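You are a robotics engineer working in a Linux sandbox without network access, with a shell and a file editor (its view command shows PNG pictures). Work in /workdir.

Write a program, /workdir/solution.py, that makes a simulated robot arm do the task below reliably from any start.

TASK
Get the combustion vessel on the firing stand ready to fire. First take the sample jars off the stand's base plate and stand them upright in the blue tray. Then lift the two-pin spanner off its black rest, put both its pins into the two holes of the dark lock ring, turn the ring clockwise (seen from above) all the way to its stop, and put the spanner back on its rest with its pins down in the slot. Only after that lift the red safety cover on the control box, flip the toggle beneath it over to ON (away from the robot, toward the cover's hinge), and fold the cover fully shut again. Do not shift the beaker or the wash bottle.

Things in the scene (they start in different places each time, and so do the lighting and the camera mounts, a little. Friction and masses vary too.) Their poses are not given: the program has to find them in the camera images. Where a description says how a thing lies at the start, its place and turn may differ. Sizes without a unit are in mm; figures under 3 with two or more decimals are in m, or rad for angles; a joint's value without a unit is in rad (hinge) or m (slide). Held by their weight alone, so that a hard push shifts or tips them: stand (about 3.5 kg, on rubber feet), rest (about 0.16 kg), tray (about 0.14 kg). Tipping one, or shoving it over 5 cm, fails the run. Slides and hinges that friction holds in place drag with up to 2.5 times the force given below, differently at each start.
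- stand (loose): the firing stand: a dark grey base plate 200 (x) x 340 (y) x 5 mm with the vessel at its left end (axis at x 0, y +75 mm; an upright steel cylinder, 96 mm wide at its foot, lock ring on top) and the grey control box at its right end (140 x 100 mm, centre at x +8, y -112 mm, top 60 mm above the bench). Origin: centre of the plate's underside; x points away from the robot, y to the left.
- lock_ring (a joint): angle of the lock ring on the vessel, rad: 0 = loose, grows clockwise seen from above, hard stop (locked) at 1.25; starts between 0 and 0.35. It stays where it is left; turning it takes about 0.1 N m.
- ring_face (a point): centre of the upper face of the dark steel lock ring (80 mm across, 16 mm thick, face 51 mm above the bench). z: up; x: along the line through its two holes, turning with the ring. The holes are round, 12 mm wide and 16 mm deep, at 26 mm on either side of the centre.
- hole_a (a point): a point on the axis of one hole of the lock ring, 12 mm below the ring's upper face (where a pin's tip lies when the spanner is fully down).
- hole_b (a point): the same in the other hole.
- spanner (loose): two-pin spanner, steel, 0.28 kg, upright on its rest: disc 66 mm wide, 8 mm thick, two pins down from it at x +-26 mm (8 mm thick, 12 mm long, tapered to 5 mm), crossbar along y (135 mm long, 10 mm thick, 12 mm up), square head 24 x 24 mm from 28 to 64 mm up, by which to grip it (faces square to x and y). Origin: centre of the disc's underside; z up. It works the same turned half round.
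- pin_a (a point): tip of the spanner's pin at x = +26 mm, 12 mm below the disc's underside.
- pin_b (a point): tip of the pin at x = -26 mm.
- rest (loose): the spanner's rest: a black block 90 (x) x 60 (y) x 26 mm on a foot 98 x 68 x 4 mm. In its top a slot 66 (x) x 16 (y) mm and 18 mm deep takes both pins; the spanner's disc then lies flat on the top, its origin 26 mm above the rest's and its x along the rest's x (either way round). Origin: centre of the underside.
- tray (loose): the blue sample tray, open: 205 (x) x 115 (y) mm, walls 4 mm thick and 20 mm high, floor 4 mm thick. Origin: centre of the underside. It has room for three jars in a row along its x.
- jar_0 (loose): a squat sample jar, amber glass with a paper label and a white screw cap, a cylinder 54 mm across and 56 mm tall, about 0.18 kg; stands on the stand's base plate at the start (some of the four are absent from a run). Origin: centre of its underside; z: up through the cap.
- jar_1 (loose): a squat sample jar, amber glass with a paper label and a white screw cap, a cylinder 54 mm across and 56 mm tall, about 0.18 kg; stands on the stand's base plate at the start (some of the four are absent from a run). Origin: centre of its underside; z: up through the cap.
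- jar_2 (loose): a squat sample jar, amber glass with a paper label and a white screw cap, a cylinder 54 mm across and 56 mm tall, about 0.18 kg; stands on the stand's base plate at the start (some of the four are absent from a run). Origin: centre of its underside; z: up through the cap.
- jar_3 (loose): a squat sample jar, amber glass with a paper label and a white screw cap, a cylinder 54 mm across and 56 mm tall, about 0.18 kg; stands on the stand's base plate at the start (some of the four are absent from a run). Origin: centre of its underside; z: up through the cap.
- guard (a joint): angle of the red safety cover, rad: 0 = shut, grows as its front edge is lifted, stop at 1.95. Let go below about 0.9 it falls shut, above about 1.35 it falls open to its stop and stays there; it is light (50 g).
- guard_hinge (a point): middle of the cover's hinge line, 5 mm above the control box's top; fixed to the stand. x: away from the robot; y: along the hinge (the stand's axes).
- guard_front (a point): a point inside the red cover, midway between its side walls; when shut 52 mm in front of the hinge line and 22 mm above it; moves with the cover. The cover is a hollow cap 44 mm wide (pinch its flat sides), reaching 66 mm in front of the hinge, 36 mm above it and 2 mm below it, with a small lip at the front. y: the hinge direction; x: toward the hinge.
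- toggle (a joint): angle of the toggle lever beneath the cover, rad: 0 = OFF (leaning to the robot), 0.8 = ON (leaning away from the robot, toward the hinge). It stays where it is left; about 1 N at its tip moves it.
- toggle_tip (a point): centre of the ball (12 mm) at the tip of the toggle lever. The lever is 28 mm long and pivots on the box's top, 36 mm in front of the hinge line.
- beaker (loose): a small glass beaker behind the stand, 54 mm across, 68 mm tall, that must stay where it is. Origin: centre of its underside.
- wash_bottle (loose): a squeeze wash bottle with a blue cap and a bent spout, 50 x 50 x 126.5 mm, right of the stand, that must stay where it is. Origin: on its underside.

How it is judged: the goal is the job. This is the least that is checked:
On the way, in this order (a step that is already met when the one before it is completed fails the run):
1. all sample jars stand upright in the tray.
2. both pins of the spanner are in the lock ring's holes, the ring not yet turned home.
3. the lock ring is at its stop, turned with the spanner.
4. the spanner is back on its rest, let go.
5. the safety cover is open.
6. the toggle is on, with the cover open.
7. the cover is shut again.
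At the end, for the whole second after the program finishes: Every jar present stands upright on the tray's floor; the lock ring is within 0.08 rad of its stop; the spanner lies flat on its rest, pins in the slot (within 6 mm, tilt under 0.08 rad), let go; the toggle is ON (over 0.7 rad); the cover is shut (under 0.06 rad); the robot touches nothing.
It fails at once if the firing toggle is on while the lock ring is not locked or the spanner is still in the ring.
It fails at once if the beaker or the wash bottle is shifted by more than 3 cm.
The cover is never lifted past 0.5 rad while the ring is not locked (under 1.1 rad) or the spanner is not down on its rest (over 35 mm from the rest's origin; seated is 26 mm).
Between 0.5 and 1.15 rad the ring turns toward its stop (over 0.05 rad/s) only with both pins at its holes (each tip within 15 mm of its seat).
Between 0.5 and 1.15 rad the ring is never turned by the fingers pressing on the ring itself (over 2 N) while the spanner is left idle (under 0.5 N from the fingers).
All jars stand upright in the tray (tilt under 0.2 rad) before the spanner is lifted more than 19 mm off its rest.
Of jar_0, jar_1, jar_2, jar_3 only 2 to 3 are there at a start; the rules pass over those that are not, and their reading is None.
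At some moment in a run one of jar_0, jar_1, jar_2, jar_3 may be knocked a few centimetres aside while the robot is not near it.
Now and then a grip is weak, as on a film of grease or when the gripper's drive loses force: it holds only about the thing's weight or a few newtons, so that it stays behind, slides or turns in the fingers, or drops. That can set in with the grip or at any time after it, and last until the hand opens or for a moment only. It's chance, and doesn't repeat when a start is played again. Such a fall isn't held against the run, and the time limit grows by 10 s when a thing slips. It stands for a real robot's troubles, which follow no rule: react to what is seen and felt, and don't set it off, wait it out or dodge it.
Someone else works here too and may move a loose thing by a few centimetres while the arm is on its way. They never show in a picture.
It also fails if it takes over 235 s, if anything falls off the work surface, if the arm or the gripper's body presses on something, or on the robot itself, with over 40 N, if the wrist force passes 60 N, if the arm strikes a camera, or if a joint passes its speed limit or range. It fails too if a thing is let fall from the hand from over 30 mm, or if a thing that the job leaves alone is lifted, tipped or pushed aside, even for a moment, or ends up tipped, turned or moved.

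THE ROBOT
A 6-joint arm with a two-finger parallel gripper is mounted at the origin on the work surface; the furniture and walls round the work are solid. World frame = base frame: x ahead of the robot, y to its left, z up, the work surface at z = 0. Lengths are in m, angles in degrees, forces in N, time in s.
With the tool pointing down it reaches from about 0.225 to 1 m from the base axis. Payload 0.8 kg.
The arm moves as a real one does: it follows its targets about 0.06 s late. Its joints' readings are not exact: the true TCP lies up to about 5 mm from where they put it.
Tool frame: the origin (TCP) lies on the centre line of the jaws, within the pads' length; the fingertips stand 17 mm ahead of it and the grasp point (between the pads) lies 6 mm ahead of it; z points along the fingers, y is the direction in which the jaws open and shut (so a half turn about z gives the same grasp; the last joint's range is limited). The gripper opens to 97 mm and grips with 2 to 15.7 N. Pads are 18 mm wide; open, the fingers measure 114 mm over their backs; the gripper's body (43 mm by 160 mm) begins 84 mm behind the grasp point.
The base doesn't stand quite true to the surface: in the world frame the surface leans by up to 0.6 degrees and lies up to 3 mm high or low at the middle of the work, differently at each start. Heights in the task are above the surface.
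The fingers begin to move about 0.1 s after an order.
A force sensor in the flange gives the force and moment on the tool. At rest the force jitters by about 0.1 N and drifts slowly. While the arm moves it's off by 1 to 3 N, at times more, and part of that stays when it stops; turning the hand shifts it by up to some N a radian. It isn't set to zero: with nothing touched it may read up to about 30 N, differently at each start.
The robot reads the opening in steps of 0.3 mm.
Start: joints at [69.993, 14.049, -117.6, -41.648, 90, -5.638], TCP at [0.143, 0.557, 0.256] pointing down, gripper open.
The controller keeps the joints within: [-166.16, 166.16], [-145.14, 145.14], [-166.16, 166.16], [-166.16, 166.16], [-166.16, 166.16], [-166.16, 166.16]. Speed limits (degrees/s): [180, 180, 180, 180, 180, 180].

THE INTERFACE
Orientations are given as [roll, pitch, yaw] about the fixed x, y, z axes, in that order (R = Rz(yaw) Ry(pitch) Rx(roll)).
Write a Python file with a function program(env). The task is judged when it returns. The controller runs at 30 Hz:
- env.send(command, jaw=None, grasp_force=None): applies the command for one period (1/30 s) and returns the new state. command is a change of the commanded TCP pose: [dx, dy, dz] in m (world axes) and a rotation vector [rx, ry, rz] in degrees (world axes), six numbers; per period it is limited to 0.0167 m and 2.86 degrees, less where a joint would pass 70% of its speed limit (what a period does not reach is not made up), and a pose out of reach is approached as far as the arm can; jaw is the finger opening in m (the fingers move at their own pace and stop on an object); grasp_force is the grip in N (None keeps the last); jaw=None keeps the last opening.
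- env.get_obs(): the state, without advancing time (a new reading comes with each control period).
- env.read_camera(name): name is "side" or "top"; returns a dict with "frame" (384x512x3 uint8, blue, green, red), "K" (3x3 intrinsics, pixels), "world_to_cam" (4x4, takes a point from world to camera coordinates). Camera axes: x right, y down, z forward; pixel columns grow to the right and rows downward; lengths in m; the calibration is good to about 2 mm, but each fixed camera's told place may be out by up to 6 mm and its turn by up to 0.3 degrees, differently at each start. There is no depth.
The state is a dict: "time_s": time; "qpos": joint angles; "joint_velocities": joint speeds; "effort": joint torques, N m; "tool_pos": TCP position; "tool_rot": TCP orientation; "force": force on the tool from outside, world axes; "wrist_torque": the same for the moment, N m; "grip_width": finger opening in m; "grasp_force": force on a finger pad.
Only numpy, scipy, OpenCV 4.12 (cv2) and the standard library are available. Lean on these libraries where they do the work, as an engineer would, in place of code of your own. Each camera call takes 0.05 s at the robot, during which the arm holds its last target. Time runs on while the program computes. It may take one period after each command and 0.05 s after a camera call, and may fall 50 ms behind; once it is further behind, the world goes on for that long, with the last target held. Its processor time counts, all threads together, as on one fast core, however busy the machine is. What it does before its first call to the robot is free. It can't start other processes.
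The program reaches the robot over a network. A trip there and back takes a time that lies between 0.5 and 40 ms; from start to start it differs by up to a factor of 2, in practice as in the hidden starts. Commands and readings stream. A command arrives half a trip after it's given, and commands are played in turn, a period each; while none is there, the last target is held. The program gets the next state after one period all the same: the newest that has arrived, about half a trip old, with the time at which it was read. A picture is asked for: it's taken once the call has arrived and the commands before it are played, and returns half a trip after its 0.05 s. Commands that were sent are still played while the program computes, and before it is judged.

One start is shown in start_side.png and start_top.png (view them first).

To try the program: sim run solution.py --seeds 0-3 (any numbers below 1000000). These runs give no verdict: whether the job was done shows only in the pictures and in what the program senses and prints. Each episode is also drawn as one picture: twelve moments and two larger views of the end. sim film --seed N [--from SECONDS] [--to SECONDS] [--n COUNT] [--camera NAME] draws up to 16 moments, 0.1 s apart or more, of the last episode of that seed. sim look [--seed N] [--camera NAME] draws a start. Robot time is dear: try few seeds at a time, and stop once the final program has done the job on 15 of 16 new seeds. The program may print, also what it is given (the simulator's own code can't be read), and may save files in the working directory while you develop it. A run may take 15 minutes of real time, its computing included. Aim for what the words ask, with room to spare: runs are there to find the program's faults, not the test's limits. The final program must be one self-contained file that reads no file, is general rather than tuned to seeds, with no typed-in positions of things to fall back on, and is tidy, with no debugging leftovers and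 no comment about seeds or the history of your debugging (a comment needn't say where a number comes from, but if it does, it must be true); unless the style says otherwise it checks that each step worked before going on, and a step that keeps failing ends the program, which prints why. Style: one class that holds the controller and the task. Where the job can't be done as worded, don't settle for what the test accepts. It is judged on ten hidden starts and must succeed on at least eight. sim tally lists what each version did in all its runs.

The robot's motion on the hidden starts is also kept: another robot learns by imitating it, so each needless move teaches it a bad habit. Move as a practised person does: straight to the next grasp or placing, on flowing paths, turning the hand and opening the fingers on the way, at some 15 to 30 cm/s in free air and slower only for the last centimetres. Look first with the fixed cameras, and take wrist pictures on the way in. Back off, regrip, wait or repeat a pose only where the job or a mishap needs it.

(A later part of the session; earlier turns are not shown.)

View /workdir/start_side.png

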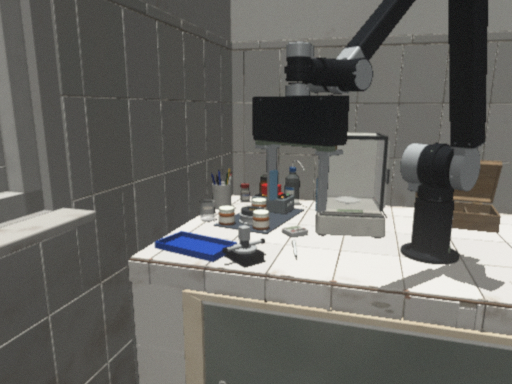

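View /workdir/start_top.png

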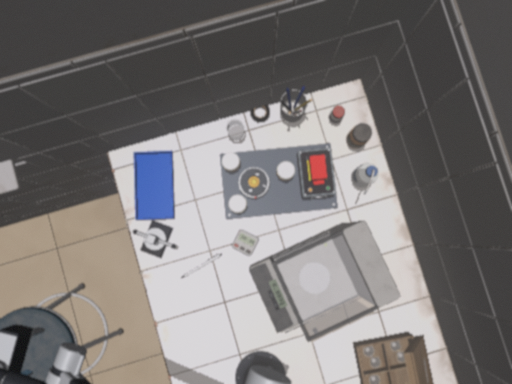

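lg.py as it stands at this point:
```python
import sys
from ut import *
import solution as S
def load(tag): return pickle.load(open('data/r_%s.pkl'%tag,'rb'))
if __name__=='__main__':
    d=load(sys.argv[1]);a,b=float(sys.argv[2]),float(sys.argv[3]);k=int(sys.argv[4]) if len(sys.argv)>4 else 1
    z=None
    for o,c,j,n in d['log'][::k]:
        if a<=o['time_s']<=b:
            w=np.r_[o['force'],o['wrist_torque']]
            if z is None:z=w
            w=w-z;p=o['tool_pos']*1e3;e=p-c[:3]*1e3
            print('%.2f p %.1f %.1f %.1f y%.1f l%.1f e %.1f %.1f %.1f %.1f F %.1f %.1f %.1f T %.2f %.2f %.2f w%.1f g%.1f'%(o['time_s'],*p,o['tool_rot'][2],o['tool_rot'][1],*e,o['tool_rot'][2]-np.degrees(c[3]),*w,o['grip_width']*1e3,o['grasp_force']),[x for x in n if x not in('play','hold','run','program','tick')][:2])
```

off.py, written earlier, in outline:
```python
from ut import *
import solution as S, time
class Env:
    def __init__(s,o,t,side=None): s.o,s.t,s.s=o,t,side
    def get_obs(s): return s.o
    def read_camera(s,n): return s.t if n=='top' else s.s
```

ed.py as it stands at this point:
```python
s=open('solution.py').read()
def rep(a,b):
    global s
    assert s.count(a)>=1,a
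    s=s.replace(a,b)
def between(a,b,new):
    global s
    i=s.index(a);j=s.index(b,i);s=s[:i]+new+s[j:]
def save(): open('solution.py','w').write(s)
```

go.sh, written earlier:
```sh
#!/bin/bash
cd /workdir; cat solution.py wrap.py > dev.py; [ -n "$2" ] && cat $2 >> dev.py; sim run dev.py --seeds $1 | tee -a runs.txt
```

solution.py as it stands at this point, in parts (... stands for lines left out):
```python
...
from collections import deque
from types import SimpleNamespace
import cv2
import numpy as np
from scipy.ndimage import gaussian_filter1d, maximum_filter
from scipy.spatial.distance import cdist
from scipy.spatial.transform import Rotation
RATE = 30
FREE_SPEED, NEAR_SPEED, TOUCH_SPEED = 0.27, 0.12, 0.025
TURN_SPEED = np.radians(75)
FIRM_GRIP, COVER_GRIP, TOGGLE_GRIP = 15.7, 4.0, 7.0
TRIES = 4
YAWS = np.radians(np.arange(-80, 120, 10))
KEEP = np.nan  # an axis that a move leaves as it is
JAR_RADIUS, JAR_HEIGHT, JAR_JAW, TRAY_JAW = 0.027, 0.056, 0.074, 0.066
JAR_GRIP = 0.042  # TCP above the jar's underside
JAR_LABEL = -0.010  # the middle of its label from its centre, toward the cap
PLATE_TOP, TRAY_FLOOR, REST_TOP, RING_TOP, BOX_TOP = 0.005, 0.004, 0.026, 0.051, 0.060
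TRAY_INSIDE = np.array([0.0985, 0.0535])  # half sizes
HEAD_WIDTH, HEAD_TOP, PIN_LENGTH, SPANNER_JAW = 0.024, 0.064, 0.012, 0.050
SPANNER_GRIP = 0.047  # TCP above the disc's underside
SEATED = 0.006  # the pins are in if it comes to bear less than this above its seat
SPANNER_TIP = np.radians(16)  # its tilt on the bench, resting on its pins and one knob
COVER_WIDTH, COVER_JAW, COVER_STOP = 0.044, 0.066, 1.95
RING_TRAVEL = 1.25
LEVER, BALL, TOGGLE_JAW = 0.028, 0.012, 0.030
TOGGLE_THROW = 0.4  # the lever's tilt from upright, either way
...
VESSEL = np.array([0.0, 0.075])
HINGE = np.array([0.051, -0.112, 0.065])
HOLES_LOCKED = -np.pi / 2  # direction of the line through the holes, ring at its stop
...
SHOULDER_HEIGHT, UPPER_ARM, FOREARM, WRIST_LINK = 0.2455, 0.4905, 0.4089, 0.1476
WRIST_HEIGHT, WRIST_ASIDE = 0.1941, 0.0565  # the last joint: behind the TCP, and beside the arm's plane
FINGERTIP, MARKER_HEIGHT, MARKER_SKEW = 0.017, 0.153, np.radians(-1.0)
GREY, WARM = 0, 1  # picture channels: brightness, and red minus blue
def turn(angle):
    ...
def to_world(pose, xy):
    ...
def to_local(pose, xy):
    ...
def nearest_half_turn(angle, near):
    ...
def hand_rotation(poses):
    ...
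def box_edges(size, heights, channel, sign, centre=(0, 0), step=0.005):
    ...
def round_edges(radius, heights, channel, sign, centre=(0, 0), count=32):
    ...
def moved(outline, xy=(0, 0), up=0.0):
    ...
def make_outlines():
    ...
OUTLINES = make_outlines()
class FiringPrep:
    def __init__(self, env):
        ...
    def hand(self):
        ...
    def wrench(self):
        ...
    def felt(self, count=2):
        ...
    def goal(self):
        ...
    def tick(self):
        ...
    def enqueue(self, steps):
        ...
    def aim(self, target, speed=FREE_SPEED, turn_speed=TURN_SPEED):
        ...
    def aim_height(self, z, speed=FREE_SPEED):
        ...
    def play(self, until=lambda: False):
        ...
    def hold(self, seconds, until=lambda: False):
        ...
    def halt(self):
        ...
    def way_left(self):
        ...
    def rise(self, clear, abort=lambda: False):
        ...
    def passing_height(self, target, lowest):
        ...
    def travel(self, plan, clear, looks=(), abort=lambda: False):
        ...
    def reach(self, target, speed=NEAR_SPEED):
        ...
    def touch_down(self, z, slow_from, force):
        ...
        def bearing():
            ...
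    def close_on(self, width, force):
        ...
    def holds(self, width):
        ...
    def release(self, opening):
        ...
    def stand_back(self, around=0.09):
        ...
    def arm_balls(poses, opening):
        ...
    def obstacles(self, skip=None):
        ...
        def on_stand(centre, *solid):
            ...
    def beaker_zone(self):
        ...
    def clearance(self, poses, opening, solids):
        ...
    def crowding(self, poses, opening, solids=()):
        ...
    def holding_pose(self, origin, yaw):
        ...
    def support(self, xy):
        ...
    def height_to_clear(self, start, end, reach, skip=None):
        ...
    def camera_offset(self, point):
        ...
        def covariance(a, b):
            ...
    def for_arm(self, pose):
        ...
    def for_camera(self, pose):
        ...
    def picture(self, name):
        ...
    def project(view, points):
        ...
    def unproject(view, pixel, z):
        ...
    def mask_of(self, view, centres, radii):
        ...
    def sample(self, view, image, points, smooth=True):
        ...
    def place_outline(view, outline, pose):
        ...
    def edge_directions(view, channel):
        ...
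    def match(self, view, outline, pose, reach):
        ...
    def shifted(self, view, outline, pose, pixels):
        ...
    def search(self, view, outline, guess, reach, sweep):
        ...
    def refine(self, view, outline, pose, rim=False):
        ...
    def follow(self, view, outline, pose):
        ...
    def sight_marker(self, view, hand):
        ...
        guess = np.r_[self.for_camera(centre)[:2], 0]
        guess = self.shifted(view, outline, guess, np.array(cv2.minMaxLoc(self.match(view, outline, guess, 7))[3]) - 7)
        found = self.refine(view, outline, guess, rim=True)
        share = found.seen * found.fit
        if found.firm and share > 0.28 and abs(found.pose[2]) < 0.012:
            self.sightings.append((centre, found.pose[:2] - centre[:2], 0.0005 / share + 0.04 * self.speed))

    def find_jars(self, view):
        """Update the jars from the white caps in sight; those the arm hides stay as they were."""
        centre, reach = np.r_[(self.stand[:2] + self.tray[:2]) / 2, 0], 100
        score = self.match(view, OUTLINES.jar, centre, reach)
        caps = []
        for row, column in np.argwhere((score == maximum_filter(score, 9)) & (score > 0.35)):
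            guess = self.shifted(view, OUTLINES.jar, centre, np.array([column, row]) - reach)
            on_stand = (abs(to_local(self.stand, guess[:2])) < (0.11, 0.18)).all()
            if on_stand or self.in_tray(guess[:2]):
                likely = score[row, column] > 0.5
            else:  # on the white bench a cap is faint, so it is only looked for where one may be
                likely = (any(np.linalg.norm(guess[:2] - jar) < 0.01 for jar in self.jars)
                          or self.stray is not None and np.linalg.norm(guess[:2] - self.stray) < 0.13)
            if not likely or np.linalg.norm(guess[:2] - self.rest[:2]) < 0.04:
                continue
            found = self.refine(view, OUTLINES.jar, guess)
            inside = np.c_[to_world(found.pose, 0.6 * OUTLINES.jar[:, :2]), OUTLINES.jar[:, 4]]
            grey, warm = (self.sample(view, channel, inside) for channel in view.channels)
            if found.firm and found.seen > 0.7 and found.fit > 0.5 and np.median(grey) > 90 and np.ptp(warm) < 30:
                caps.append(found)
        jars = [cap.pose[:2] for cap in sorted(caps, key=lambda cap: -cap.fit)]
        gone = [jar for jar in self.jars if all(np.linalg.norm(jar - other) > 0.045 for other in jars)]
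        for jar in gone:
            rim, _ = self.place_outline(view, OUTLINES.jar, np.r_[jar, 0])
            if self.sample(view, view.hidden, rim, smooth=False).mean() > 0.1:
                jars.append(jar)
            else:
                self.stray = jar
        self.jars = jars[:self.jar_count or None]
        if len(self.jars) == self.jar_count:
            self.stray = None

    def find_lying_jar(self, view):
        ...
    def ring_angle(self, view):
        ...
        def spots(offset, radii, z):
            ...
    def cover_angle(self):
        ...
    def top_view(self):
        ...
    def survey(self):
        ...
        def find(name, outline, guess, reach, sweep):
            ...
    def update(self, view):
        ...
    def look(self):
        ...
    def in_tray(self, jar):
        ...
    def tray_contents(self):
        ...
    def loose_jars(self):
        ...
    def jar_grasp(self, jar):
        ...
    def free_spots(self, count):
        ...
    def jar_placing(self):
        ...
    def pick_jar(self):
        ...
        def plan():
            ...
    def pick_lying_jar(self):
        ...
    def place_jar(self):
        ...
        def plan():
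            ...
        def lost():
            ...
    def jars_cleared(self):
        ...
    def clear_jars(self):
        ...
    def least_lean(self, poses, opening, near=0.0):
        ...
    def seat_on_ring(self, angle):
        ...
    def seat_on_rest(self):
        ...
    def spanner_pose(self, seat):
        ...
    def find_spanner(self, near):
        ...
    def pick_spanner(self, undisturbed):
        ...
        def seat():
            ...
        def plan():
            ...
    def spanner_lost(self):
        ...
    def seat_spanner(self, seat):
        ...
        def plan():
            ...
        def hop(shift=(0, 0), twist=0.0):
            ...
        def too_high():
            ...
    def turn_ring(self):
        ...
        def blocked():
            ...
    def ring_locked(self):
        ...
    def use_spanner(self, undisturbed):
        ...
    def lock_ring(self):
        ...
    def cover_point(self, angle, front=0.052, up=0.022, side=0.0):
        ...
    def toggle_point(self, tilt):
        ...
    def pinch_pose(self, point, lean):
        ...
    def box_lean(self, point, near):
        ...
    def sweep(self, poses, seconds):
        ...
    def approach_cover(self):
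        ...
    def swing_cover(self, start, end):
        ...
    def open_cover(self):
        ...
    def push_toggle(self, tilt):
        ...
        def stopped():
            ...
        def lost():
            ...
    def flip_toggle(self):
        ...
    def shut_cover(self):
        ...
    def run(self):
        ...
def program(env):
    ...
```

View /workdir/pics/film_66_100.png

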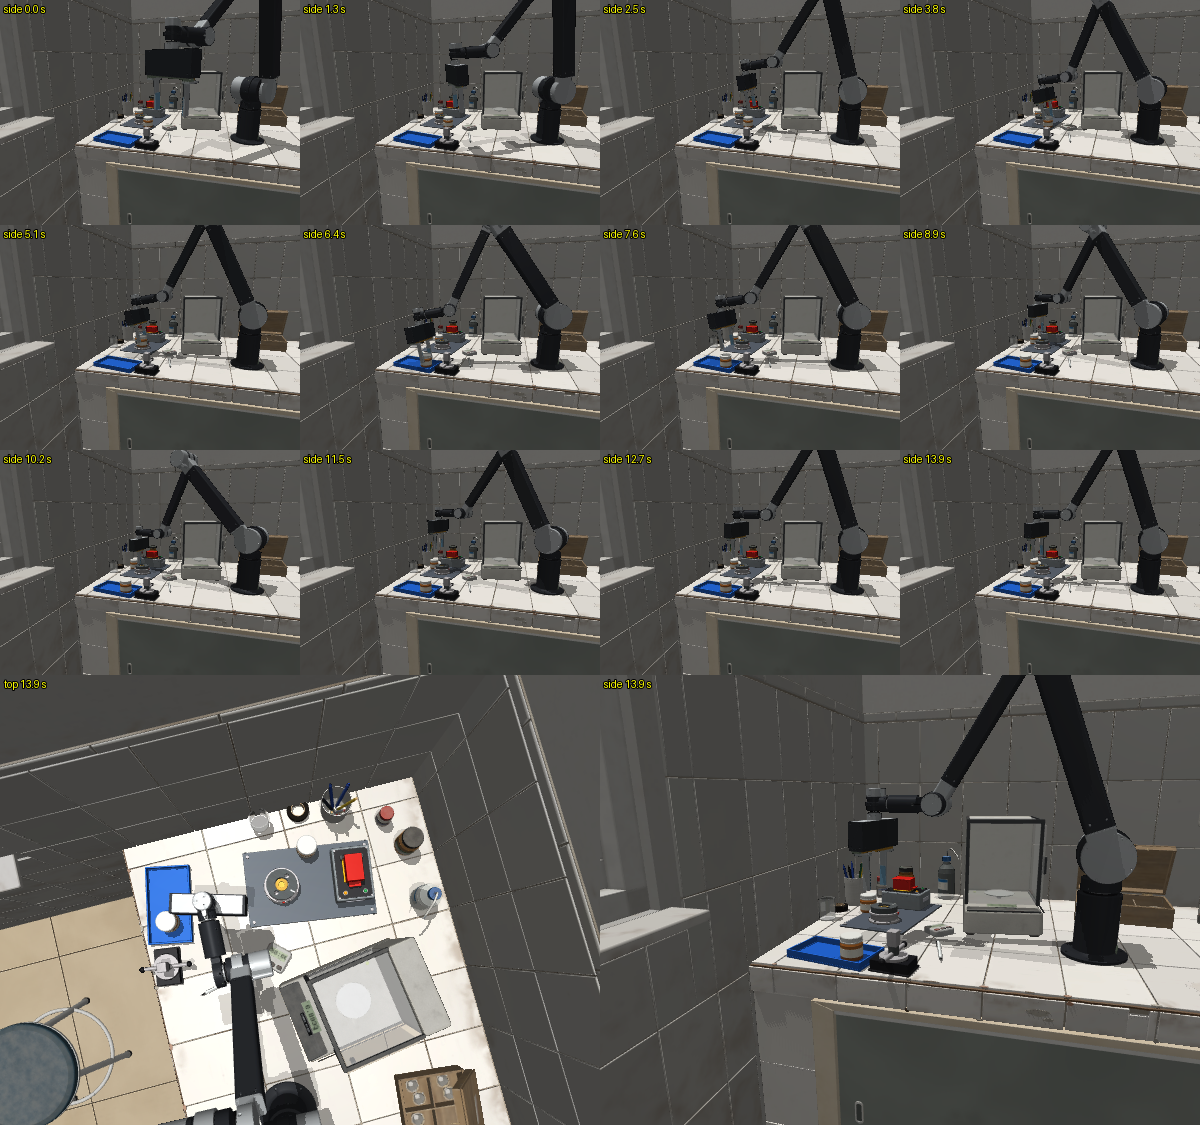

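```bash
cd /workdir && ./go.sh 100 | tee o.txt; T=$(grep -o 'log [0-9]*' o.txt | cut -d' ' -f2); cat > a22.py <<'E'
from lg import *
from off import Env
d=load(sys.argv[1]);L=[]
for p in d['pics']:
    if 'stand' not in p: continue
    r=S.FiringPrep(Env(p['obs'],p['cam']));r.sightings=list(d['sight']);r.stand,r.rest,r.tray=p['stand'],p['rest'],p['tray'];v=r.top_view()
    print('%.1f'%p['obs']['time_s'],np.round(p['jars'],3).tolist())
    ce=np.r_[(r.stand[:2]+r.tray[:2])/2,0];sc=r.match(v,S.OUTLINES.jar,ce,100)
    for px in np.argwhere((sc==S.maximum_filter(sc,9))&(sc>.3)):
        f=r.refine(v,S.OUTLINES.jar,r.shifted(v,S.OUTLINES.jar,ce,px[::-1]-100))
        ins=np.c_[S.to_world(f.pose,.6*S.OUTLINES.jar[:,:2]),S.OUTLINES.jar[:,4]];g,w=(r.sample(v,c,ins) for c in v.channels)
        if np.median(g)>90 and f.fit>.4:print('    ',f.pose[:2].round(3),'sc %.2f fit %.2f seen %.2f firm %d grey %.0f ptpw %.0f ptpg %.0f'%(sc[tuple(px)],f.fit,f.seen,f.firm,np.median(g),np.ptp(w),np.ptp(g)))
    L.append(rect(p['cam'],np.r_[S.to_world(r.stand,(.07,0)),.06],r.stand[2],.09,.09,.0005))
cv2.imwrite('t.png',grid(L,5))
E
python3 a22.py $T
```

View /workdir/t.png

```text
seed 100: ran (14.01 s, 0.06 s of it while the program computed)
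  peaks (forces smoothed over 0.04 s; joint_speed as a share of its limit): {'wrist_N': 4.33, 'joint_speed': 0.19}; upsets: ['jar_1 knocked at 6.8 s']
  printed:
    Stopped: there is no room for the arm where the hand must go
    log 222731372
seed 100 drawn, picture: /workdir/pics/film_67_100.png
1 run
0.1 [[0.65, -0.057], [0.511, 0.061]]
     [ 0.784 -0.127] sc 0.36 fit 0.47 seen 1.00 firm 1 grey 108 ptpw 44 ptpg 72
     [ 0.775 -0.079] sc 0.49 fit 0.47 seen 1.00 firm 1 grey 225 ptpw 6 ptpg 135
     [0.749 0.019] sc 0.55 fit 0.47 seen 1.00 firm 1 grey 229 ptpw 9 ptpg 38
     [ 0.702 -0.028] sc 0.38 fit 0.47 seen 1.00 firm 1 grey 227 ptpw 1 ptpg 2
     [ 0.65  -0.057] sc 0.77 fit 1.00 seen 1.00 firm 1 grey 230 ptpw 1 ptpg 1
     [ 0.582 -0.008] sc 0.32 fit 0.41 seen 1.00 firm 0 grey 138 ptpw 112 ptpg 62
     [0.511 0.061] sc 0.78 fit 1.00 seen 1.00 firm 1 grey 232 ptpw 1 ptpg 1
     [ 0.407 -0.107] sc 0.37 fit 0.47 seen 1.00 firm 1 grey 229 ptpw 2 ptpg 1
     [0.376 0.299] sc 0.38 fit 0.47 seen 1.00 firm 1 grey 201 ptpw 2 ptpg 99
     [0.363 0.299] sc 0.31 fit 0.47 seen 1.00 firm 1 grey 161 ptpw 3 ptpg 83
2.3 [[0.65, -0.057], [0.511, 0.061]]
     [ 0.784 -0.127] sc 0.36 fit 0.50 seen 1.00 firm 1 grey 110 ptpw 45 ptpg 74
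     [ 0.775 -0.079] sc 0.49 fit 0.47 seen 1.00 firm 1 grey 225 ptpw 5 ptpg 135
     [0.749 0.019] sc 0.55 fit 0.41 seen 1.00 firm 1 grey 230 ptpw 8 ptpg 38
     [0.723 0.116] sc 0.39 fit 0.41 seen 1.00 firm 0 grey 231 ptpw 1 ptpg 1
     [ 0.702 -0.028] sc 0.39 fit 0.50 seen 1.00 firm 1 grey 228 ptpw 1 ptpg 2
     [ 0.65  -0.057] sc 0.77 fit 1.00 seen 1.00 firm 1 grey 231 ptpw 1 ptpg 1
     [ 0.582 -0.008] sc 0.33 fit 0.41 seen 1.00 firm 0 grey 138 ptpw 113 ptpg 62
     [0.511 0.061] sc 0.60 fit 1.00 seen 0.72 firm 1 grey 231 ptpw 1 ptpg 1
     [ 0.407 -0.107] sc 0.36 fit 0.47 seen 1.00 firm 1 grey 229 ptpw 2 ptpg 1
     [0.397 0.321] sc 0.31 fit 0.47 seen 1.00 firm 1 grey 194 ptpw 11 ptpg 127
     [0.376 0.299] sc 0.38 fit 0.47 seen 1.00 firm 1 grey 200 ptpw 2 ptpg 102
     [0.362 0.298] sc 0.32 fit 0.44 seen 1.00 firm 1 grey 159 ptpw 2 ptpg 86
2.9 [[0.65, -0.057], [0.511, 0.061]]
     [ 0.784 -0.127] sc 0.36 fit 0.53 seen 1.00 firm 1 grey 109 ptpw 44 ptpg 75
     [ 0.775 -0.079] sc 0.50 fit 0.50 seen 1.00 firm 1 grey 225 ptpw 4 ptpg 134
     [0.749 0.018] sc 0.55 fit 0.47 seen 1.00 firm 1 grey 230 ptpw 9 ptpg 39
     [0.723 0.116] sc 0.39 fit 0.41 seen 1.00 firm 0 grey 231 ptpw 1 ptpg 1
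     [ 0.702 -0.028] sc 0.40 fit 0.56 seen 1.00 firm 1 grey 227 ptpw 1 ptpg 1
     [ 0.65  -0.057] sc 0.76 fit 1.00 seen 1.00 firm 1 grey 231 ptpw 1 ptpg 1
     [ 0.466 -0.1  ] sc 0.40 fit 0.44 seen 1.00 firm 0 grey 230 ptpw 2 ptpg 1
     [0.397 0.32 ] sc 0.32 fit 0.44 seen 1.00 firm 1 grey 188 ptpw 10 ptpg 118
     [0.376 0.299] sc 0.38 fit 0.47 seen 1.00 firm 1 grey 202 ptpw 2 ptpg 101
4.2 [[0.65, -0.057], [0.511, 0.061]]
     [ 0.784 -0.127] sc 0.36 fit 0.47 seen 1.00 firm 1 grey 110 ptpw 44 ptpg 75
     [ 0.775 -0.079] sc 0.50 fit 0.47 seen 1.00 firm 0 grey 226 ptpw 5 ptpg 135
     [0.749 0.019] sc 0.55 fit 0.41 seen 1.00 firm 1 grey 230 ptpw 9 ptpg 38
     [ 0.702 -0.028] sc 0.39 fit 0.53 seen 1.00 firm 1 grey 228 ptpw 1 ptpg 1
     [0.649 0.39 ] sc 0.48 fit 0.41 seen 1.00 firm 0 grey 228 ptpw 1 ptpg 1
     [ 0.65  -0.057] sc 0.77 fit 1.00 seen 1.00 firm 1 grey 231 ptpw 1 ptpg 1
     [0.402 0.242] sc 0.40 fit 0.41 seen 1.00 firm 0 grey 229 ptpw 3 ptpg 33
     [0.397 0.32 ] sc 0.31 fit 0.41 seen 1.00 firm 1 grey 192 ptpw 10 ptpg 120
     [0.376 0.299] sc 0.38 fit 0.47 seen 1.00 firm 1 grey 202 ptpw 2 ptpg 100
5.5 [[0.65, -0.057]]
     [ 0.783 -0.127] sc 0.36 fit 0.53 seen 1.00 firm 1 grey 111 ptpw 44 ptpg 75
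     [ 0.775 -0.079] sc 0.48 fit 0.44 seen 1.00 firm 0 grey 225 ptpw 5 ptpg 135
     [0.749 0.019] sc 0.54 fit 0.47 seen 1.00 firm 1 grey 230 ptpw 9 ptpg 38
     [ 0.702 -0.028] sc 0.39 fit 0.56 seen 1.00 firm 1 grey 228 ptpw 1 ptpg 2
     [ 0.65  -0.057] sc 0.77 fit 1.00 seen 1.00 firm 1 grey 231 ptpw 1 ptpg 1
     [ 0.582 -0.009] sc 0.32 fit 0.47 seen 1.00 firm 1 grey 138 ptpw 114 ptpg 62
     [0.501 0.135] sc 0.44 fit 0.44 seen 1.00 firm 0 grey 231 ptpw 3 ptpg 8
     [ 0.407 -0.107] sc 0.36 fit 0.47 seen 1.00 firm 1 grey 230 ptpw 2 ptpg 1
6.8 [[0.65, -0.057], [0.482, 0.307]]
     [ 0.783 -0.127] sc 0.36 fit 0.56 seen 1.00 firm 1 grey 109 ptpw 45 ptpg 76
     [ 0.775 -0.079] sc 0.49 fit 0.50 seen 1.00 firm 1 grey 225 ptpw 5 ptpg 134
     [0.749 0.019] sc 0.56 fit 0.41 seen 1.00 firm 1 grey 230 ptpw 9 ptpg 39
     [ 0.702 -0.028] sc 0.39 fit 0.53 seen 1.00 firm 1 grey 228 ptpw 1 ptpg 2
     [0.649 0.39 ] sc 0.48 fit 0.41 seen 1.00 firm 0 grey 228 ptpw 2 ptpg 1
     [ 0.65  -0.057] sc 0.77 fit 1.00 seen 1.00 firm 1 grey 231 ptpw 1 ptpg 1
     [ 0.582 -0.008] sc 0.33 fit 0.41 seen 1.00 firm 0 grey 138 ptpw 112 ptpg 62
     [ 0.407 -0.108] sc 0.37 fit 0.41 seen 1.00 firm 0 grey 230 ptpw 2 ptpg 1
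8.4 [[0.483, 0.306], [0.65, -0.057]]
     [ 0.784 -0.127] sc 0.37 fit 0.47 seen 1.00 firm 1 grey 109 ptpw 44 ptpg 73
     [ 0.775 -0.079] sc 0.49 fit 0.41 seen 1.00 firm 0 grey 226 ptpw 5 ptpg 135
     [0.749 0.019] sc 0.55 fit 0.50 seen 1.00 firm 1 grey 230 ptpw 9 ptpg 39
     [0.686 0.025] sc 0.32 fit 0.55 seen 0.62 firm 0 grey 229 ptpw 7 ptpg 52
     [ 0.68  -0.045] sc 0.35 fit 0.43 seen 0.88 firm 0 grey 231 ptpw 1 ptpg 1
     [0.649 0.39 ] sc 0.48 fit 0.41 seen 1.00 firm 0 grey 228 ptpw 1 ptpg 1
     [0.483 0.306] sc 0.78 fit 1.00 seen 1.00 firm 1 grey 231 ptpw 1 ptpg 1
     [ 0.407 -0.108] sc 0.39 fit 0.44 seen 1.00 firm 0 grey 229 ptpw 3 ptpg 49
     [0.397 0.321] sc 0.31 fit 0.50 seen 1.00 firm 1 grey 194 ptpw 9 ptpg 121
     [0.376 0.299] sc 0.38 fit 0.47 seen 1.00 firm 1 grey 202 ptpw 2 ptpg 101
     [0.362 0.298] sc 0.30 fit 0.44 seen 1.00 firm 1 grey 161 ptpw 2 ptpg 83
9.7 [[0.483, 0.306], [0.65, -0.057]]
     [ 0.784 -0.127] sc 0.36 fit 0.44 seen 1.00 firm 1 grey 108 ptpw 44 ptpg 73
     [ 0.775 -0.079] sc 0.49 fit 0.47 seen 1.00 firm 1 grey 225 ptpw 5 ptpg 136
     [0.749 0.019] sc 0.55 fit 0.44 seen 1.00 firm 1 grey 229 ptpw 9 ptpg 39
     [0.65 0.39] sc 0.48 fit 0.41 seen 1.00 firm 0 grey 228 ptpw 1 ptpg 1
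     [0.483 0.306] sc 0.78 fit 1.00 seen 1.00 firm 1 grey 231 ptpw 1 ptpg 1
     [0.376 0.299] sc 0.38 fit 0.47 seen 1.00 firm 1 grey 201 ptpw 2 ptpg 100
     [ 0.369 -0.016] sc 0.35 fit 0.41 seen 0.91 firm 0 grey 229 ptpw 5 ptpg 80
     [0.363 0.299] sc 0.31 fit 0.47 seen 1.00 firm 1 grey 161 ptpw 2 ptpg 82
     [0.284 0.012] sc 0.57 fit 0.44 seen 1.00 firm 1 grey 221 ptpw 5 ptpg 35
12.6 [[0.483, 0.306]]
     [ 0.783 -0.127] sc 0.36 fit 0.53 seen 1.00 firm 1 grey 110 ptpw 45 ptpg 75
     [ 0.775 -0.079] sc 0.49 fit 0.47 seen 1.00 firm 1 grey 225 ptpw 4 ptpg 134
     [0.749 0.019] sc 0.55 fit 0.41 seen 1.00 firm 1 grey 230 ptpw 9 ptpg 39
     [0.723 0.116] sc 0.38 fit 0.41 seen 1.00 firm 0 grey 231 ptpw 1 ptpg 1
     [ 0.684 -0.051] sc 0.45 fit 0.50 seen 1.00 firm 1 grey 230 ptpw 1 ptpg 1
     [0.649 0.39 ] sc 0.48 fit 0.41 seen 1.00 firm 0 grey 228 ptpw 2 ptpg 1
     [ 0.638 -0.173] sc 0.32 fit 0.41 seen 1.00 firm 1 grey 130 ptpw 2 ptpg 2
     [ 0.582 -0.008] sc 0.32 fit 0.41 seen 1.00 firm 0 grey 136 ptpw 114 ptpg 63
     [0.483 0.306] sc 0.64 fit 1.00 seen 0.78 firm 1 grey 231 ptpw 2 ptpg 1
     [ 0.407 -0.107] sc 0.37 fit 0.47 seen 1.00 firm 1 grey 229 ptpw 2 ptpg 1
     [0.397 0.32 ] sc 0.31 fit 0.41 seen 1.00 firm 1 grey 188 ptpw 9 ptpg 119
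     [0.376 0.299] sc 0.38 fit 0.47 seen 1.00 firm 1 grey 200 ptpw 2 ptpg 101
     [0.362 0.298] sc 0.31 fit 0.44 seen 1.00 firm 1 grey 160 ptpw 2 ptpg 87
```

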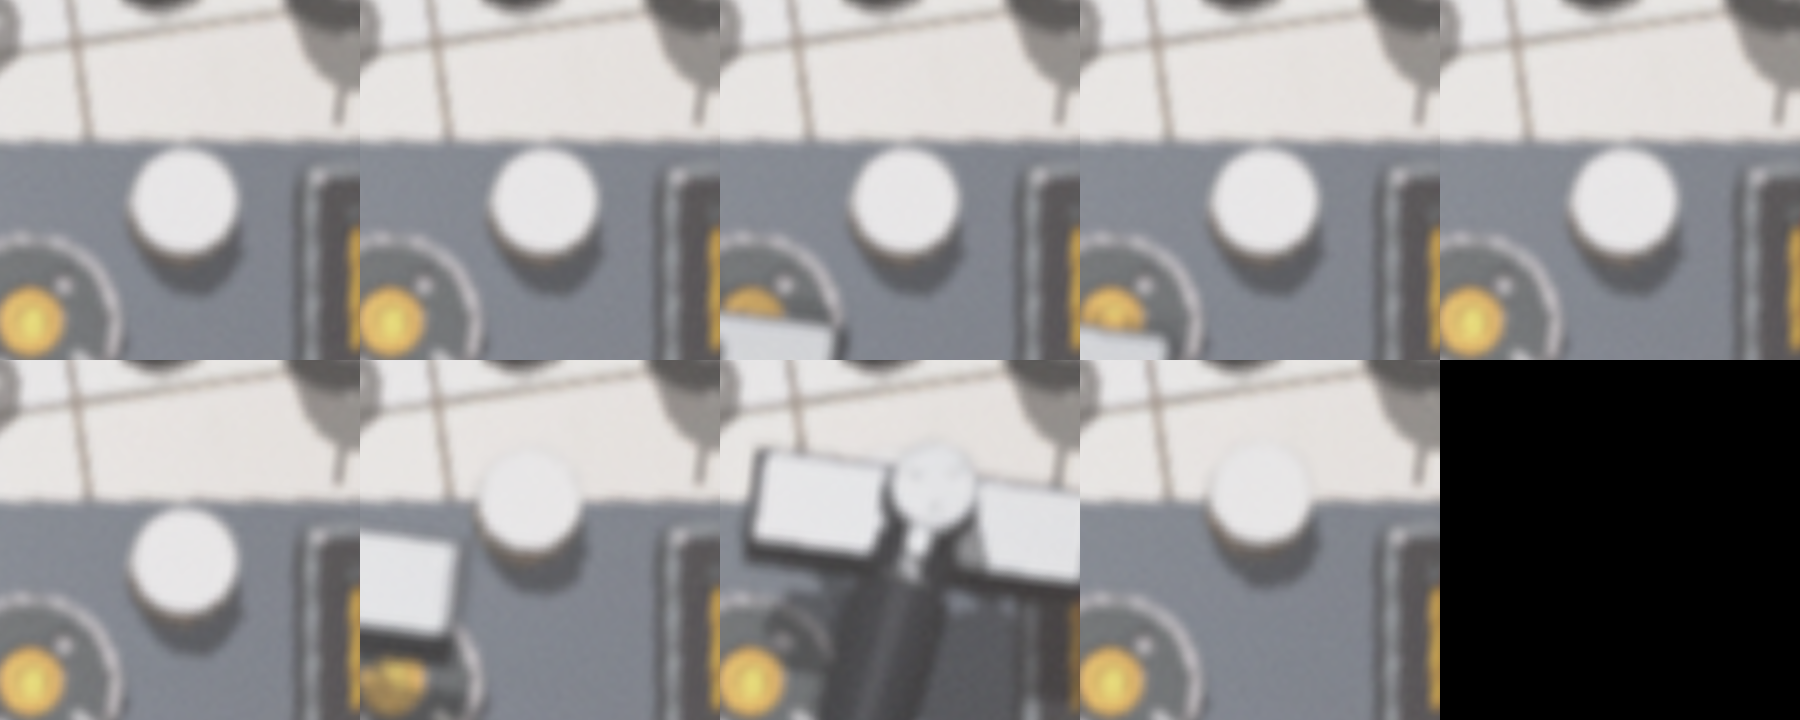

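```bash
cd /workdir && cat > a23.py <<'E'
from lg import *
from off import Env
import glob
from types import SimpleNamespace as NS
O=S.OUTLINES
def tinted(r,v,pose):
    ins=np.c_[S.to_world(pose,.5*O.jar[:,:2]),O.jar[:,4]]
    sm=cv2.GaussianBlur(v.frame.astype(np.float32),(0,0),.7)
    col=np.median([r.sample(v,sm[...,k].copy(),ins) for k in range(3)],axis=1).astype(np.float32)
    D=np.linalg.norm(sm-col,axis=2)
    like=(-K*np.log(D+C)).astype(np.float32)
    w=NS(**{**vars(v),'channels':[like,like]})
    f=r.refine(w,O.jar,pose)
    def ring(k): return r.sample(v,D,np.c_[S.to_world(f.pose,k*O.jar[:,:2]),O.jar[:,4]])
    vis=r.sample(v,v.hidden,np.c_[S.to_world(f.pose,O.jar[:,:2]),O.jar[:,4]],False)==0
    out=np.max([ring(k) for k in (1.0,1.08,1.16)],axis=0);inn=ring(.75)
    return f,(out>inn+3.5)[vis].mean() if vis.any() else 0,np.percentile(inn[vis],90) if vis.any() else 99
K,C=25,4
T=[];Fa=[]
for fn in sorted(glob.glob('data/r_*.pkl')):
    d=pickle.load(open(fn,'rb'));P=[p for p in d['pics'] if 'stand' in p];special=fn[7:16] in('222731372','220236289','220236490','221050902')
    last=dict(P[-1]);last.update(cam=d['pics'][-2]['cam'],obs=d['pics'][-2]['obs'])
    for p in (P[5:9]+[last] if special else P[::9]):
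        r=S.FiringPrep(Env(p['obs'],p['cam']));r.sightings=list(d['sight']);r.stand,r.rest,r.tray=p['stand'],p['rest'],p['tray'];v=r.top_view()
        ce=np.r_[(r.stand[:2]+r.tray[:2])/2,0];sc=r.match(v,O.jar,ce,100)
        for px in np.argwhere((sc==S.maximum_filter(sc,9))&(sc>.28)):
            g=r.shifted(v,O.jar,ce,px[::-1]-100)
            ins=np.c_[S.to_world(g,.5*O.jar[:,:2]),O.jar[:,4]];gr,w=(r.sample(v,c,ins) for c in v.channels)
            if np.median(gr)<90 or np.ptp(w)>30 or np.linalg.norm(g[:2]-r.rest[:2])<.04: continue
            f0=r.refine(v,O.jar,g);f,sh,inn=tinted(r,v,g)
            if f.seen<.6: continue
            true=any(np.linalg.norm(f.pose[:2]-j)<.008 for j in p['jars'])
            row=(fn[7:16],round(p['obs']['time_s'],1),f.pose[:2].round(4).tolist(),'sc %.2f fit0 %.2f fit %.2f seen %.2f share %.2f inn %.0f d %.1f'%(sc[tuple(px)],f0.fit,f.fit,f.seen,sh,inn,np.linalg.norm(f.pose[:2]-f0.pose[:2])*1e3))
            (T if true else Fa).append((f.fit,sh,row))
print(len(T),len(Fa))
for x in sorted(T)[:14]:print('T',*x[2])
for x in sorted(Fa,reverse=True)[:40]:print('F',*x[2])
E
python3 a23.py
```

```text
249 4839
T 221611656 0.1 [0.4995, 0.0627] sc 0.76 fit0 1.00 fit 0.25 seen 1.00 share 0.94 inn 85 d 6.9
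T 219923866 0.1 [0.5582, -0.06] sc 0.80 fit0 1.00 fit 0.25 seen 1.00 share 1.00 inn 75 d 5.9
T 221050811 33.7 [0.598, 0.274] sc 0.78 fit0 0.97 fit 0.25 seen 1.00 share 1.00 inn 27 d 4.3
T 222135774 0.1 [0.5353, -0.0343] sc 0.78 fit0 1.00 fit 0.25 seen 1.00 share 1.00 inn 79 d 5.8
T 219822581 0.1 [0.6586, 0.1035] sc 0.63 fit0 0.84 fit 0.28 seen 1.00 share 0.94 inn 58 d 4.9
T 219822436 28.5 [0.579, 0.2937] sc 0.52 fit0 0.66 fit 0.28 seen 1.00 share 0.97 inn 108 d 6.8
T 219102433 0.1 [0.5296, 0.0579] sc 0.80 fit0 1.00 fit 0.28 seen 1.00 share 1.00 inn 69 d 6.0
T 219557297 0.1 [0.5296, 0.0579] sc 0.80 fit0 1.00 fit 0.28 seen 1.00 share 1.00 inn 69 d 6.0
T 219557541 0.1 [0.5272, 0.1044] sc 0.82 fit0 0.97 fit 0.28 seen 1.00 share 1.00 inn 63 d 4.2
T 219557936 0.1 [0.6293, 0.0973] sc 0.78 fit0 1.00 fit 0.28 seen 1.00 share 1.00 inn 73 d 5.6
T 219557936 0.1 [0.6361, -0.0481] sc 0.80 fit0 1.00 fit 0.28 seen 1.00 share 1.00 inn 69 d 5.4
T 219822436 11.7 [0.5272, 0.0025] sc 0.75 fit0 1.00 fit 0.28 seen 1.00 share 1.00 inn 66 d 7.2
T 219923866 29.0 [0.5212, 0.2534] sc 0.81 fit0 0.97 fit 0.28 seen 1.00 share 1.00 inn 91 d 5.9
T 219925862 32.1 [0.3488, 0.2846] sc 0.80 fit0 1.00 fit 0.28 seen 1.00 share 1.00 inn 59 d 5.4
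F 220236490 9.1 [0.5175, 0.2152] sc 0.56 fit0 0.96 fit 0.64 seen 0.69 share 1.00 inn 48 d 3.8
F 221050902 47.0 [0.4828, -0.1187] sc 0.34 fit0 0.30 fit 0.64 seen 0.69 share 0.82 inn 1 d 5.4
F 219557541 12.2 [0.7604, 0.0617] sc 0.50 fit0 0.50 fit 0.62 seen 1.00 share 0.94 inn 91 d 9.4
F 219557541 27.3 [0.7605, 0.0616] sc 0.50 fit0 0.47 fit 0.59 seen 1.00 share 0.94 inn 92 d 9.8
F 219557541 27.3 [0.3961, -0.0423] sc 0.42 fit0 0.25 fit 0.59 seen 1.00 share 0.91 inn 2 d 6.3
F 220236490 9.1 [0.3926, -0.0457] sc 0.30 fit0 0.39 fit 0.59 seen 0.69 share 0.91 inn 2 d 3.6
F 222135952 25.9 [0.4179, -0.1201] sc 0.35 fit0 0.40 fit 0.59 seen 0.69 share 0.82 inn 1 d 9.9
F 219923866 11.8 [0.4627, 0.3426] sc 0.33 fit0 0.41 fit 0.57 seen 0.66 share 0.87 inn 14 d 4.7
F 221307109 28.3 [0.5065, 0.364] sc 0.37 fit0 0.48 fit 0.57 seen 0.66 share 0.67 inn 1 d 6.4
F 221611746 31.4 [0.6457, 0.3889] sc 0.49 fit0 0.52 fit 0.57 seen 0.72 share 0.96 inn 5 d 3.9
F 221611303 29.9 [0.594, 0.0724] sc 0.38 fit0 0.48 fit 0.57 seen 0.72 share 0.74 inn 153 d 3.3
F 221307183 26.4 [0.7386, 0.0476] sc 0.49 fit0 0.50 fit 0.56 seen 1.00 share 0.88 inn 23 d 2.2
F 220236289 9.4 [0.4924, 0.2053] sc 0.42 fit0 0.34 fit 0.56 seen 1.00 share 0.88 inn 1 d 4.5
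F 221050811 14.6 [0.546, -0.1409] sc 0.42 fit0 0.44 fit 0.56 seen 1.00 share 0.78 inn 57 d 4.0
F 221307183 13.0 [0.4696, -0.1057] sc 0.41 fit0 0.41 fit 0.56 seen 1.00 share 0.75 inn 3 d 7.4
F 220349757 13.1 [0.738, 0.0475] sc 0.46 fit0 0.47 fit 0.56 seen 1.00 share 0.75 inn 26 d 2.4
F 220236490 9.1 [0.4327, 0.1988] sc 0.29 fit0 0.25 fit 0.56 seen 1.00 share 0.72 inn 2 d 6.7
F 219823107 28.9 [0.7733, -0.0714] sc 0.42 fit0 0.50 fit 0.56 seen 1.00 share 0.69 inn 114 d 3.8
F 221050902 9.1 [0.4927, 0.2049] sc 0.30 fit0 0.31 fit 0.56 seen 0.78 share 0.84 inn 1 d 3.4
F 219557541 12.2 [0.4457, 0.1866] sc 0.32 fit0 0.50 fit 0.55 seen 0.69 share 0.73 inn 2 d 4.3
F 221613196 28.7 [0.3921, -0.0438] sc 0.31 fit0 0.37 fit 0.54 seen 0.81 share 0.77 inn 4 d 6.0
F 219822581 31.2 [0.7476, 0.0249] sc 0.51 fit0 0.50 fit 0.53 seen 1.00 share 0.94 inn 44 d 1.7
F 221307041 11.4 [0.7831, -0.0726] sc 0.41 fit0 0.50 fit 0.53 seen 1.00 share 0.91 inn 91 d 1.4
F 221050904 13.1 [0.6547, 0.3907] sc 0.50 fit0 0.38 fit 0.53 seen 1.00 share 0.88 inn 3 d 6.4
F 221307183 26.4 [0.7186, -0.0555] sc 0.41 fit0 0.34 fit 0.53 seen 1.00 share 0.84 inn 37 d 6.9
F 221307109 13.6 [0.7086, -0.0515] sc 0.48 fit0 0.47 fit 0.53 seen 1.00 share 0.84 inn 51 d 4.2
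F 220349647 13.7 [0.7085, -0.0513] sc 0.48 fit0 0.47 fit 0.53 seen 1.00 share 0.84 inn 54 d 4.3
F 219925942 29.2 [0.5335, 0.212] sc 0.48 fit0 0.50 fit 0.53 seen 1.00 share 0.84 inn 44 d 5.2
F 222136377 11.2 [0.6147, -0.1088] sc 0.39 fit0 0.38 fit 0.53 seen 1.00 share 0.81 inn 44 d 5.3
F 221307183 0.1 [0.7121, 0.0408] sc 0.41 fit0 0.34 fit 0.53 seen 1.00 share 0.81 inn 36 d 1.1
F 221307109 28.3 [0.7085, -0.0516] sc 0.48 fit0 0.50 fit 0.53 seen 1.00 share 0.81 inn 51 d 4.3
F 220349757 0.1 [0.7121, 0.0408] sc 0.41 fit0 0.34 fit 0.53 seen 1.00 share 0.81 inn 36 d 1.1
F 220236289 21.7 [0.4924, 0.2047] sc 0.31 fit0 0.28 fit 0.53 seen 1.00 share 0.81 inn 1 d 4.3
F 221307183 0.1 [0.7381, 0.0474] sc 0.47 fit0 0.53 fit 0.53 seen 1.00 share 0.78 inn 27 d 2.7
F 220349757 0.1 [0.7381, 0.0474] sc 0.47 fit0 0.53 fit 0.53 seen 1.00 share 0.78 inn 27 d 2.7
F 220236524 14.4 [0.5454, -0.1411] sc 0.43 fit0 0.47 fit 0.53 seen 1.00 share 0.78 inn 59 d 3.1
F 219102433 30.1 [0.3942, -0.0418] sc 0.42 fit0 0.31 fit 0.53 seen 1.00 share 0.78 inn 2 d 5.3
F 221307183 13.0 [0.7381, 0.0473] sc 0.46 fit0 0.50 fit 0.53 seen 1.00 share 0.75 inn 26 d 2.5
F 220236289 12.5 [0.4924, 0.2049] sc 0.31 fit0 0.28 fit 0.53 seen 1.00 share 0.75 inn 1 d 4.2
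F 220236289 11.1 [0.4926, 0.2046] sc 0.31 fit0 0.28 fit 0.53 seen 1.00 share 0.75 inn 1 d 4.5
```

```bash
cd /workdir && cp solution.py sol_v1.py && cat > e6.py <<'E'
from ed import *
between('''    def find_jars(self, view):''','''        self.jars = jars[:self.jar_count or None]''','''    def cap_at(self, view, guess, score):
        """The fit of a jar's cap near guess, where its outline matches with that score; None if there is none.

        A cap hardly shows against the white bench, so it is judged by the part of its rim that has the
        plate or the tray behind it. Out on the bench it is only looked for where one may be.
        """
        rim, _ = self.place_outline(view, OUTLINES.jar, guess)
        behind = rim[:, :2] + (rim[:, :2] - view.eye[:2]) * 0.05 / view.eye[2]
        backed = ((abs(to_local(self.stand, behind)) < (0.097, 0.167)).all(1)
                  | (abs(to_local(self.tray, behind)) < TRAY_INSIDE + 0.002).all(1))
        places = [(jar, 0.01) for jar in self.jars] + [(self.stray, 0.13)] * (self.stray is not None)
        if backed.sum() >= 9 and score > 0.5 * backed.mean():
            found = self.refine(view, OUTLINES.jar[backed], guess)
            fits = found.fit > 0.75 and found.seen * found.fit * backed.sum() >= 9
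        elif score > 0.35 and any(np.linalg.norm(guess[:2] - place) < reach for place, reach in places):
            found = self.refine(view, OUTLINES.jar, guess)
            fits = found.firm and found.fit > 0.5
        else:
            return None
        inside = np.c_[to_world(found.pose, 0.6 * OUTLINES.jar[:, :2]), OUTLINES.jar[:, 4]]
        grey, warm = (self.sample(view, channel, inside) for channel in view.channels)
        white = np.median(grey) > 90 and np.ptp(warm) < 30
        clear_of_spanner = np.linalg.norm(found.pose[:2] - self.rest[:2]) > 0.04
        return found if fits and white and clear_of_spanner and found.seen > 0.6 else None

    def find_jars(self, view):
        """Update the jars from the white caps in sight; those the arm hides stay as they were."""
        centre, reach = np.r_[(self.stand[:2] + self.tray[:2]) / 2, 0], 100
        score = self.match(view, OUTLINES.jar, centre, reach)
        peaks = np.argwhere((score == maximum_filter(score, 9)) & (score > 0.25))
        jars = []
        for row, column in sorted(peaks, key=lambda peak: -score[tuple(peak)]):
            guess = self.shifted(view, OUTLINES.jar, centre, np.array([column, row]) - reach)
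            if all(np.linalg.norm(guess[:2] - jar) > 0.045 for jar in jars):
                cap = self.cap_at(view, guess, score[row, column])
                jars += [] if cap is None else [cap.pose[:2]]
        for jar in [jar for jar in self.jars if all(np.linalg.norm(jar - other) > 0.045 for other in jars)]:
            there = self.refine(view, OUTLINES.jar, np.r_[jar, 0])
            if there.seen < 0.4 or there.seen < 0.9 and there.fit > 0.5:
                jars.append(jar)
            else:
                self.stray = jar
''')
save()
E
python3 e6.py; cat > a24.py <<'E'
from lg import *
from off import Env
import glob,time
n=0;E=[];ts=[]
for fn in sorted(glob.glob('data/r_*.pkl')):
    d=pickle.load(open(fn,'rb'));P=[p for p in d['pics'] if 'stand' in p];prev=[]
    last=dict(P[-1]);last.update(cam=d['pics'][-2]['cam'],obs=d['pics'][-2]['obs'])
    for p in P+[last]:
        r=S.FiringPrep(Env(p['obs'],p['cam']));r.sightings=list(d['sight']);r.stand,r.rest,r.tray=p['stand'],p['rest'],p['tray'];v=r.top_view()
        r.jars=list(p['jars']) if p is not P[0] else []
        t=time.process_time();r.find_jars(v);ts.append(time.process_time()-t);n+=1
        A,B=np.array(r.jars).reshape(-1,2),np.array(p['jars']).reshape(-1,2)
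        e=S.cdist(A,B).min(1).max() if len(A)==len(B)>0 else 9*(len(A)!=len(B))
        E.append(e)
        if e>.003: print(fn[7:16],'%.1f'%p['obs']['time_s'],A.round(3).tolist(),B.round(3).tolist(),[x for x in d['log'][max(p['i']-1,0)][3] if x not in('play','hold','tick')][:2])
print(n,np.percentile(E,[50,90,99]),np.mean(ts),np.max(ts))
for d in starts():
    r=S.FiringPrep(Env(d['obs'],d['top'][0],d['side'][0]));r.survey();print(r.jar_count,end=' ')
E
python3 a24.py
```

```text
219102433 42.9 [[0.353, 0.285], [0.415, 0.284], [0.45, 0.326]] [[0.472, 0.318], [0.421, 0.287], [0.353, 0.285]] ['close_on', 'fire']
219557297 42.6 [[0.472, 0.28], [0.338, 0.277], [0.383, 0.308]] [[0.472, 0.28], [0.41, 0.298], [0.35, 0.281]] ['close_on', 'swing_cover']
219557936 23.8 [[0.33, 0.294], [0.392, 0.307], [0.45, 0.29]] [[0.33, 0.294], [0.45, 0.29], [0.389, 0.311]] ['close_on', 'pick_spanner']
219823107 14.5 [[0.355, 0.29], [0.435, 0.285]] [[0.355, 0.29], [0.432, 0.284]] ['close_on', 'pick_spanner']
219923866 19.0 [[0.634, 0.249], [0.515, 0.254]] [[0.634, 0.249], [0.515, 0.254], [0.576, 0.27]] ['travel', 'pick_spanner']
220236524 18.3 [] [[0.498, 0.289]] ['stand_back', 'clear_jars']
220236524 18.8 [] [[0.498, 0.289]] ['stand_back', 'clear_jars']
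220236524 19.0 [] [[0.498, 0.289]] ['stand_back', 'clear_jars']
220236524 19.0 [] [[0.498, 0.289]] ['stand_back', 'clear_jars']
220236839 2.2 [[0.648, 0.029], [0.514, 0.128]] [[0.648, 0.029], [0.638, 0.143], [0.514, 0.128]] ['travel', 'pick_jar']
220236839 2.9 [[0.648, 0.029], [0.514, 0.128]] [[0.648, 0.029], [0.639, 0.143], [0.514, 0.128]] ['travel', 'pick_jar']
220236839 5.0 [[0.648, 0.029]] [[0.648, 0.029], [0.638, 0.143]] ['travel', 'place_jar']
220236839 7.0 [[0.648, 0.029]] [[0.648, 0.029], [0.638, 0.143]] ['stand_back', 'clear_jars']
220236839 8.3 [[0.648, 0.029]] [[0.648, 0.029], [0.638, 0.143]] ['travel', 'pick_jar']
220236839 14.2 [[0.648, 0.029]] [[0.563, 0.251], [0.648, 0.029]] ['close_on', 'pick_jar']
220236839 19.3 [] [[0.562, 0.25], [0.495, 0.224]] ['stand_back', 'clear_jars']
220808344 21.0 [[0.542, 0.319], [0.605, 0.302]] [[0.605, 0.302], [0.542, 0.319], [0.482, 0.3]] ['close_on', 'pick_spanner']
221050811 20.3 [[0.6, 0.27], [0.522, 0.274]] [[0.522, 0.274], [0.599, 0.273]] ['travel', 'pick_spanner']
221050885 2.1 [[0.648, 0.029], [0.639, 0.143]] [[0.648, 0.029], [0.639, 0.143], [0.514, 0.128]] ['travel', 'pick_jar']
221050885 2.8 [[0.648, 0.029], [0.514, 0.128]] [[0.648, 0.029], [0.638, 0.143], [0.514, 0.128]] ['travel', 'pick_jar']
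221050885 4.8 [[0.648, 0.029]] [[0.648, 0.029], [0.638, 0.143]] ['travel', 'place_jar']
221050885 7.2 [[0.648, 0.029]] [[0.648, 0.029], [0.638, 0.143]] ['stand_back', 'clear_jars']
221050885 11.5 [[0.648, 0.029]] [[0.648, 0.029], [0.638, 0.143]] ['travel', 'place_jar']
221050885 13.6 [[0.648, 0.029], [0.498, 0.229]] [[0.648, 0.029], [0.638, 0.143], [0.498, 0.229]] ['release', 'place_jar']
221050885 15.6 [[0.648, 0.029], [0.638, 0.143]] [[0.648, 0.029], [0.496, 0.225], [0.638, 0.143]] ['close_on', 'pick_jar']
221050885 20.7 [[0.648, 0.028]] [[0.495, 0.225], [0.557, 0.254], [0.648, 0.028]] ['close_on', 'pick_jar']
221050885 26.6 [[0.557, 0.253], [0.621, 0.235]] [[0.621, 0.235], [0.557, 0.253], [0.496, 0.225]] ['close_on', 'pick_spanner']
221050885 28.1 [[0.622, 0.235], [0.496, 0.225]] [[0.622, 0.235], [0.557, 0.253], [0.496, 0.225]] ['travel', 'seat_spanner']
221050885 36.9 [[0.622, 0.237]] [[0.622, 0.237], [0.557, 0.255], [0.496, 0.227]] ['travel', 'approach_cover']
221050885 38.2 [[0.557, 0.254]] [[0.557, 0.254], [0.621, 0.234], [0.494, 0.225]] ['close_on', 'swing_cover']
221050885 40.8 [[0.558, 0.255]] [[0.558, 0.255], [0.495, 0.224], [0.621, 0.235]] ['close_on', 'push_toggle']
221050885 45.4 [[0.622, 0.237], [0.558, 0.255]] [[0.622, 0.237], [0.558, 0.255], [0.496, 0.225]] ['shut_cover', 'run']
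221050885 45.5 [[0.496, 0.225], [0.622, 0.237]] [[0.622, 0.237], [0.558, 0.255], [0.496, 0.225]] ['shut_cover', 'run']
221050904 13.1 [[0.566, -0.021]] [[0.566, -0.021], [0.515, 0.322]] ['release', 'place_jar']
221611656 26.9 [[0.467, 0.3], [0.403, 0.313]] [[0.467, 0.3], [0.332, 0.301], [0.403, 0.313]] ['stand_back', 'lock_ring']
221611746 9.1 [[0.581, -0.034]] [[0.581, -0.034], [0.354, 0.279]] ['travel', 'pick_jar']
221613196 3.8 [[0.641, 0.096], [0.51, 0.096]] [[0.611, -0.048], [0.64, 0.097], [0.51, 0.096]] ['close_on', 'pick_jar']
221613196 8.0 [[0.341, 0.29], [0.64, 0.097]] [[0.64, 0.097], [0.341, 0.29], [0.611, -0.048]] ['travel', 'pick_jar']
221613196 9.3 [[0.341, 0.29], [0.64, 0.097]] [[0.341, 0.29], [0.611, -0.048], [0.64, 0.097]] ['close_on', 'pick_jar']
221613196 14.3 [[0.404, 0.313], [0.342, 0.291]] [[0.342, 0.291], [0.404, 0.313], [0.611, -0.048]] ['travel', 'pick_jar']
221613196 15.6 [[0.341, 0.291], [0.611, -0.048]] [[0.341, 0.291], [0.404, 0.313], [0.611, -0.048]] ['close_on', 'pick_jar']
221613196 54.0 [[0.467, 0.303], [0.372, 0.328]] [[0.467, 0.303], [0.373, 0.328], [0.336, 0.287]] ['shut_cover', 'run']
222135774 11.9 [[0.643, -0.066], [0.51, 0.243], [0.445, 0.292]] [[0.643, -0.066], [0.445, 0.292]] ['travel', 'place_jar']
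222136377 35.3 [[0.609, 0.314], [0.552, 0.289]] [[0.609, 0.314], [0.552, 0.289], [0.483, 0.287]] ['hop', 'seat_spanner']
222731372 8.4 [[0.483, 0.306], [0.68, -0.045]] [[0.483, 0.306], [0.65, -0.057]] ['travel', 'pick_jar']
222731372 12.6 [[0.483, 0.306], [0.684, -0.051]] [[0.483, 0.306]] ['stand_back', 'clear_jars']
222731372 12.7 [[0.483, 0.306], [0.684, -0.051]] [[0.483, 0.306]] ['stand_back', 'clear_jars']
995 [0.     0.0004 9.    ] 0.04466503340201008 0.07524250299999835
3 2 3 3 2 2 3 2 3 3 3 3 2 3 3 3
```

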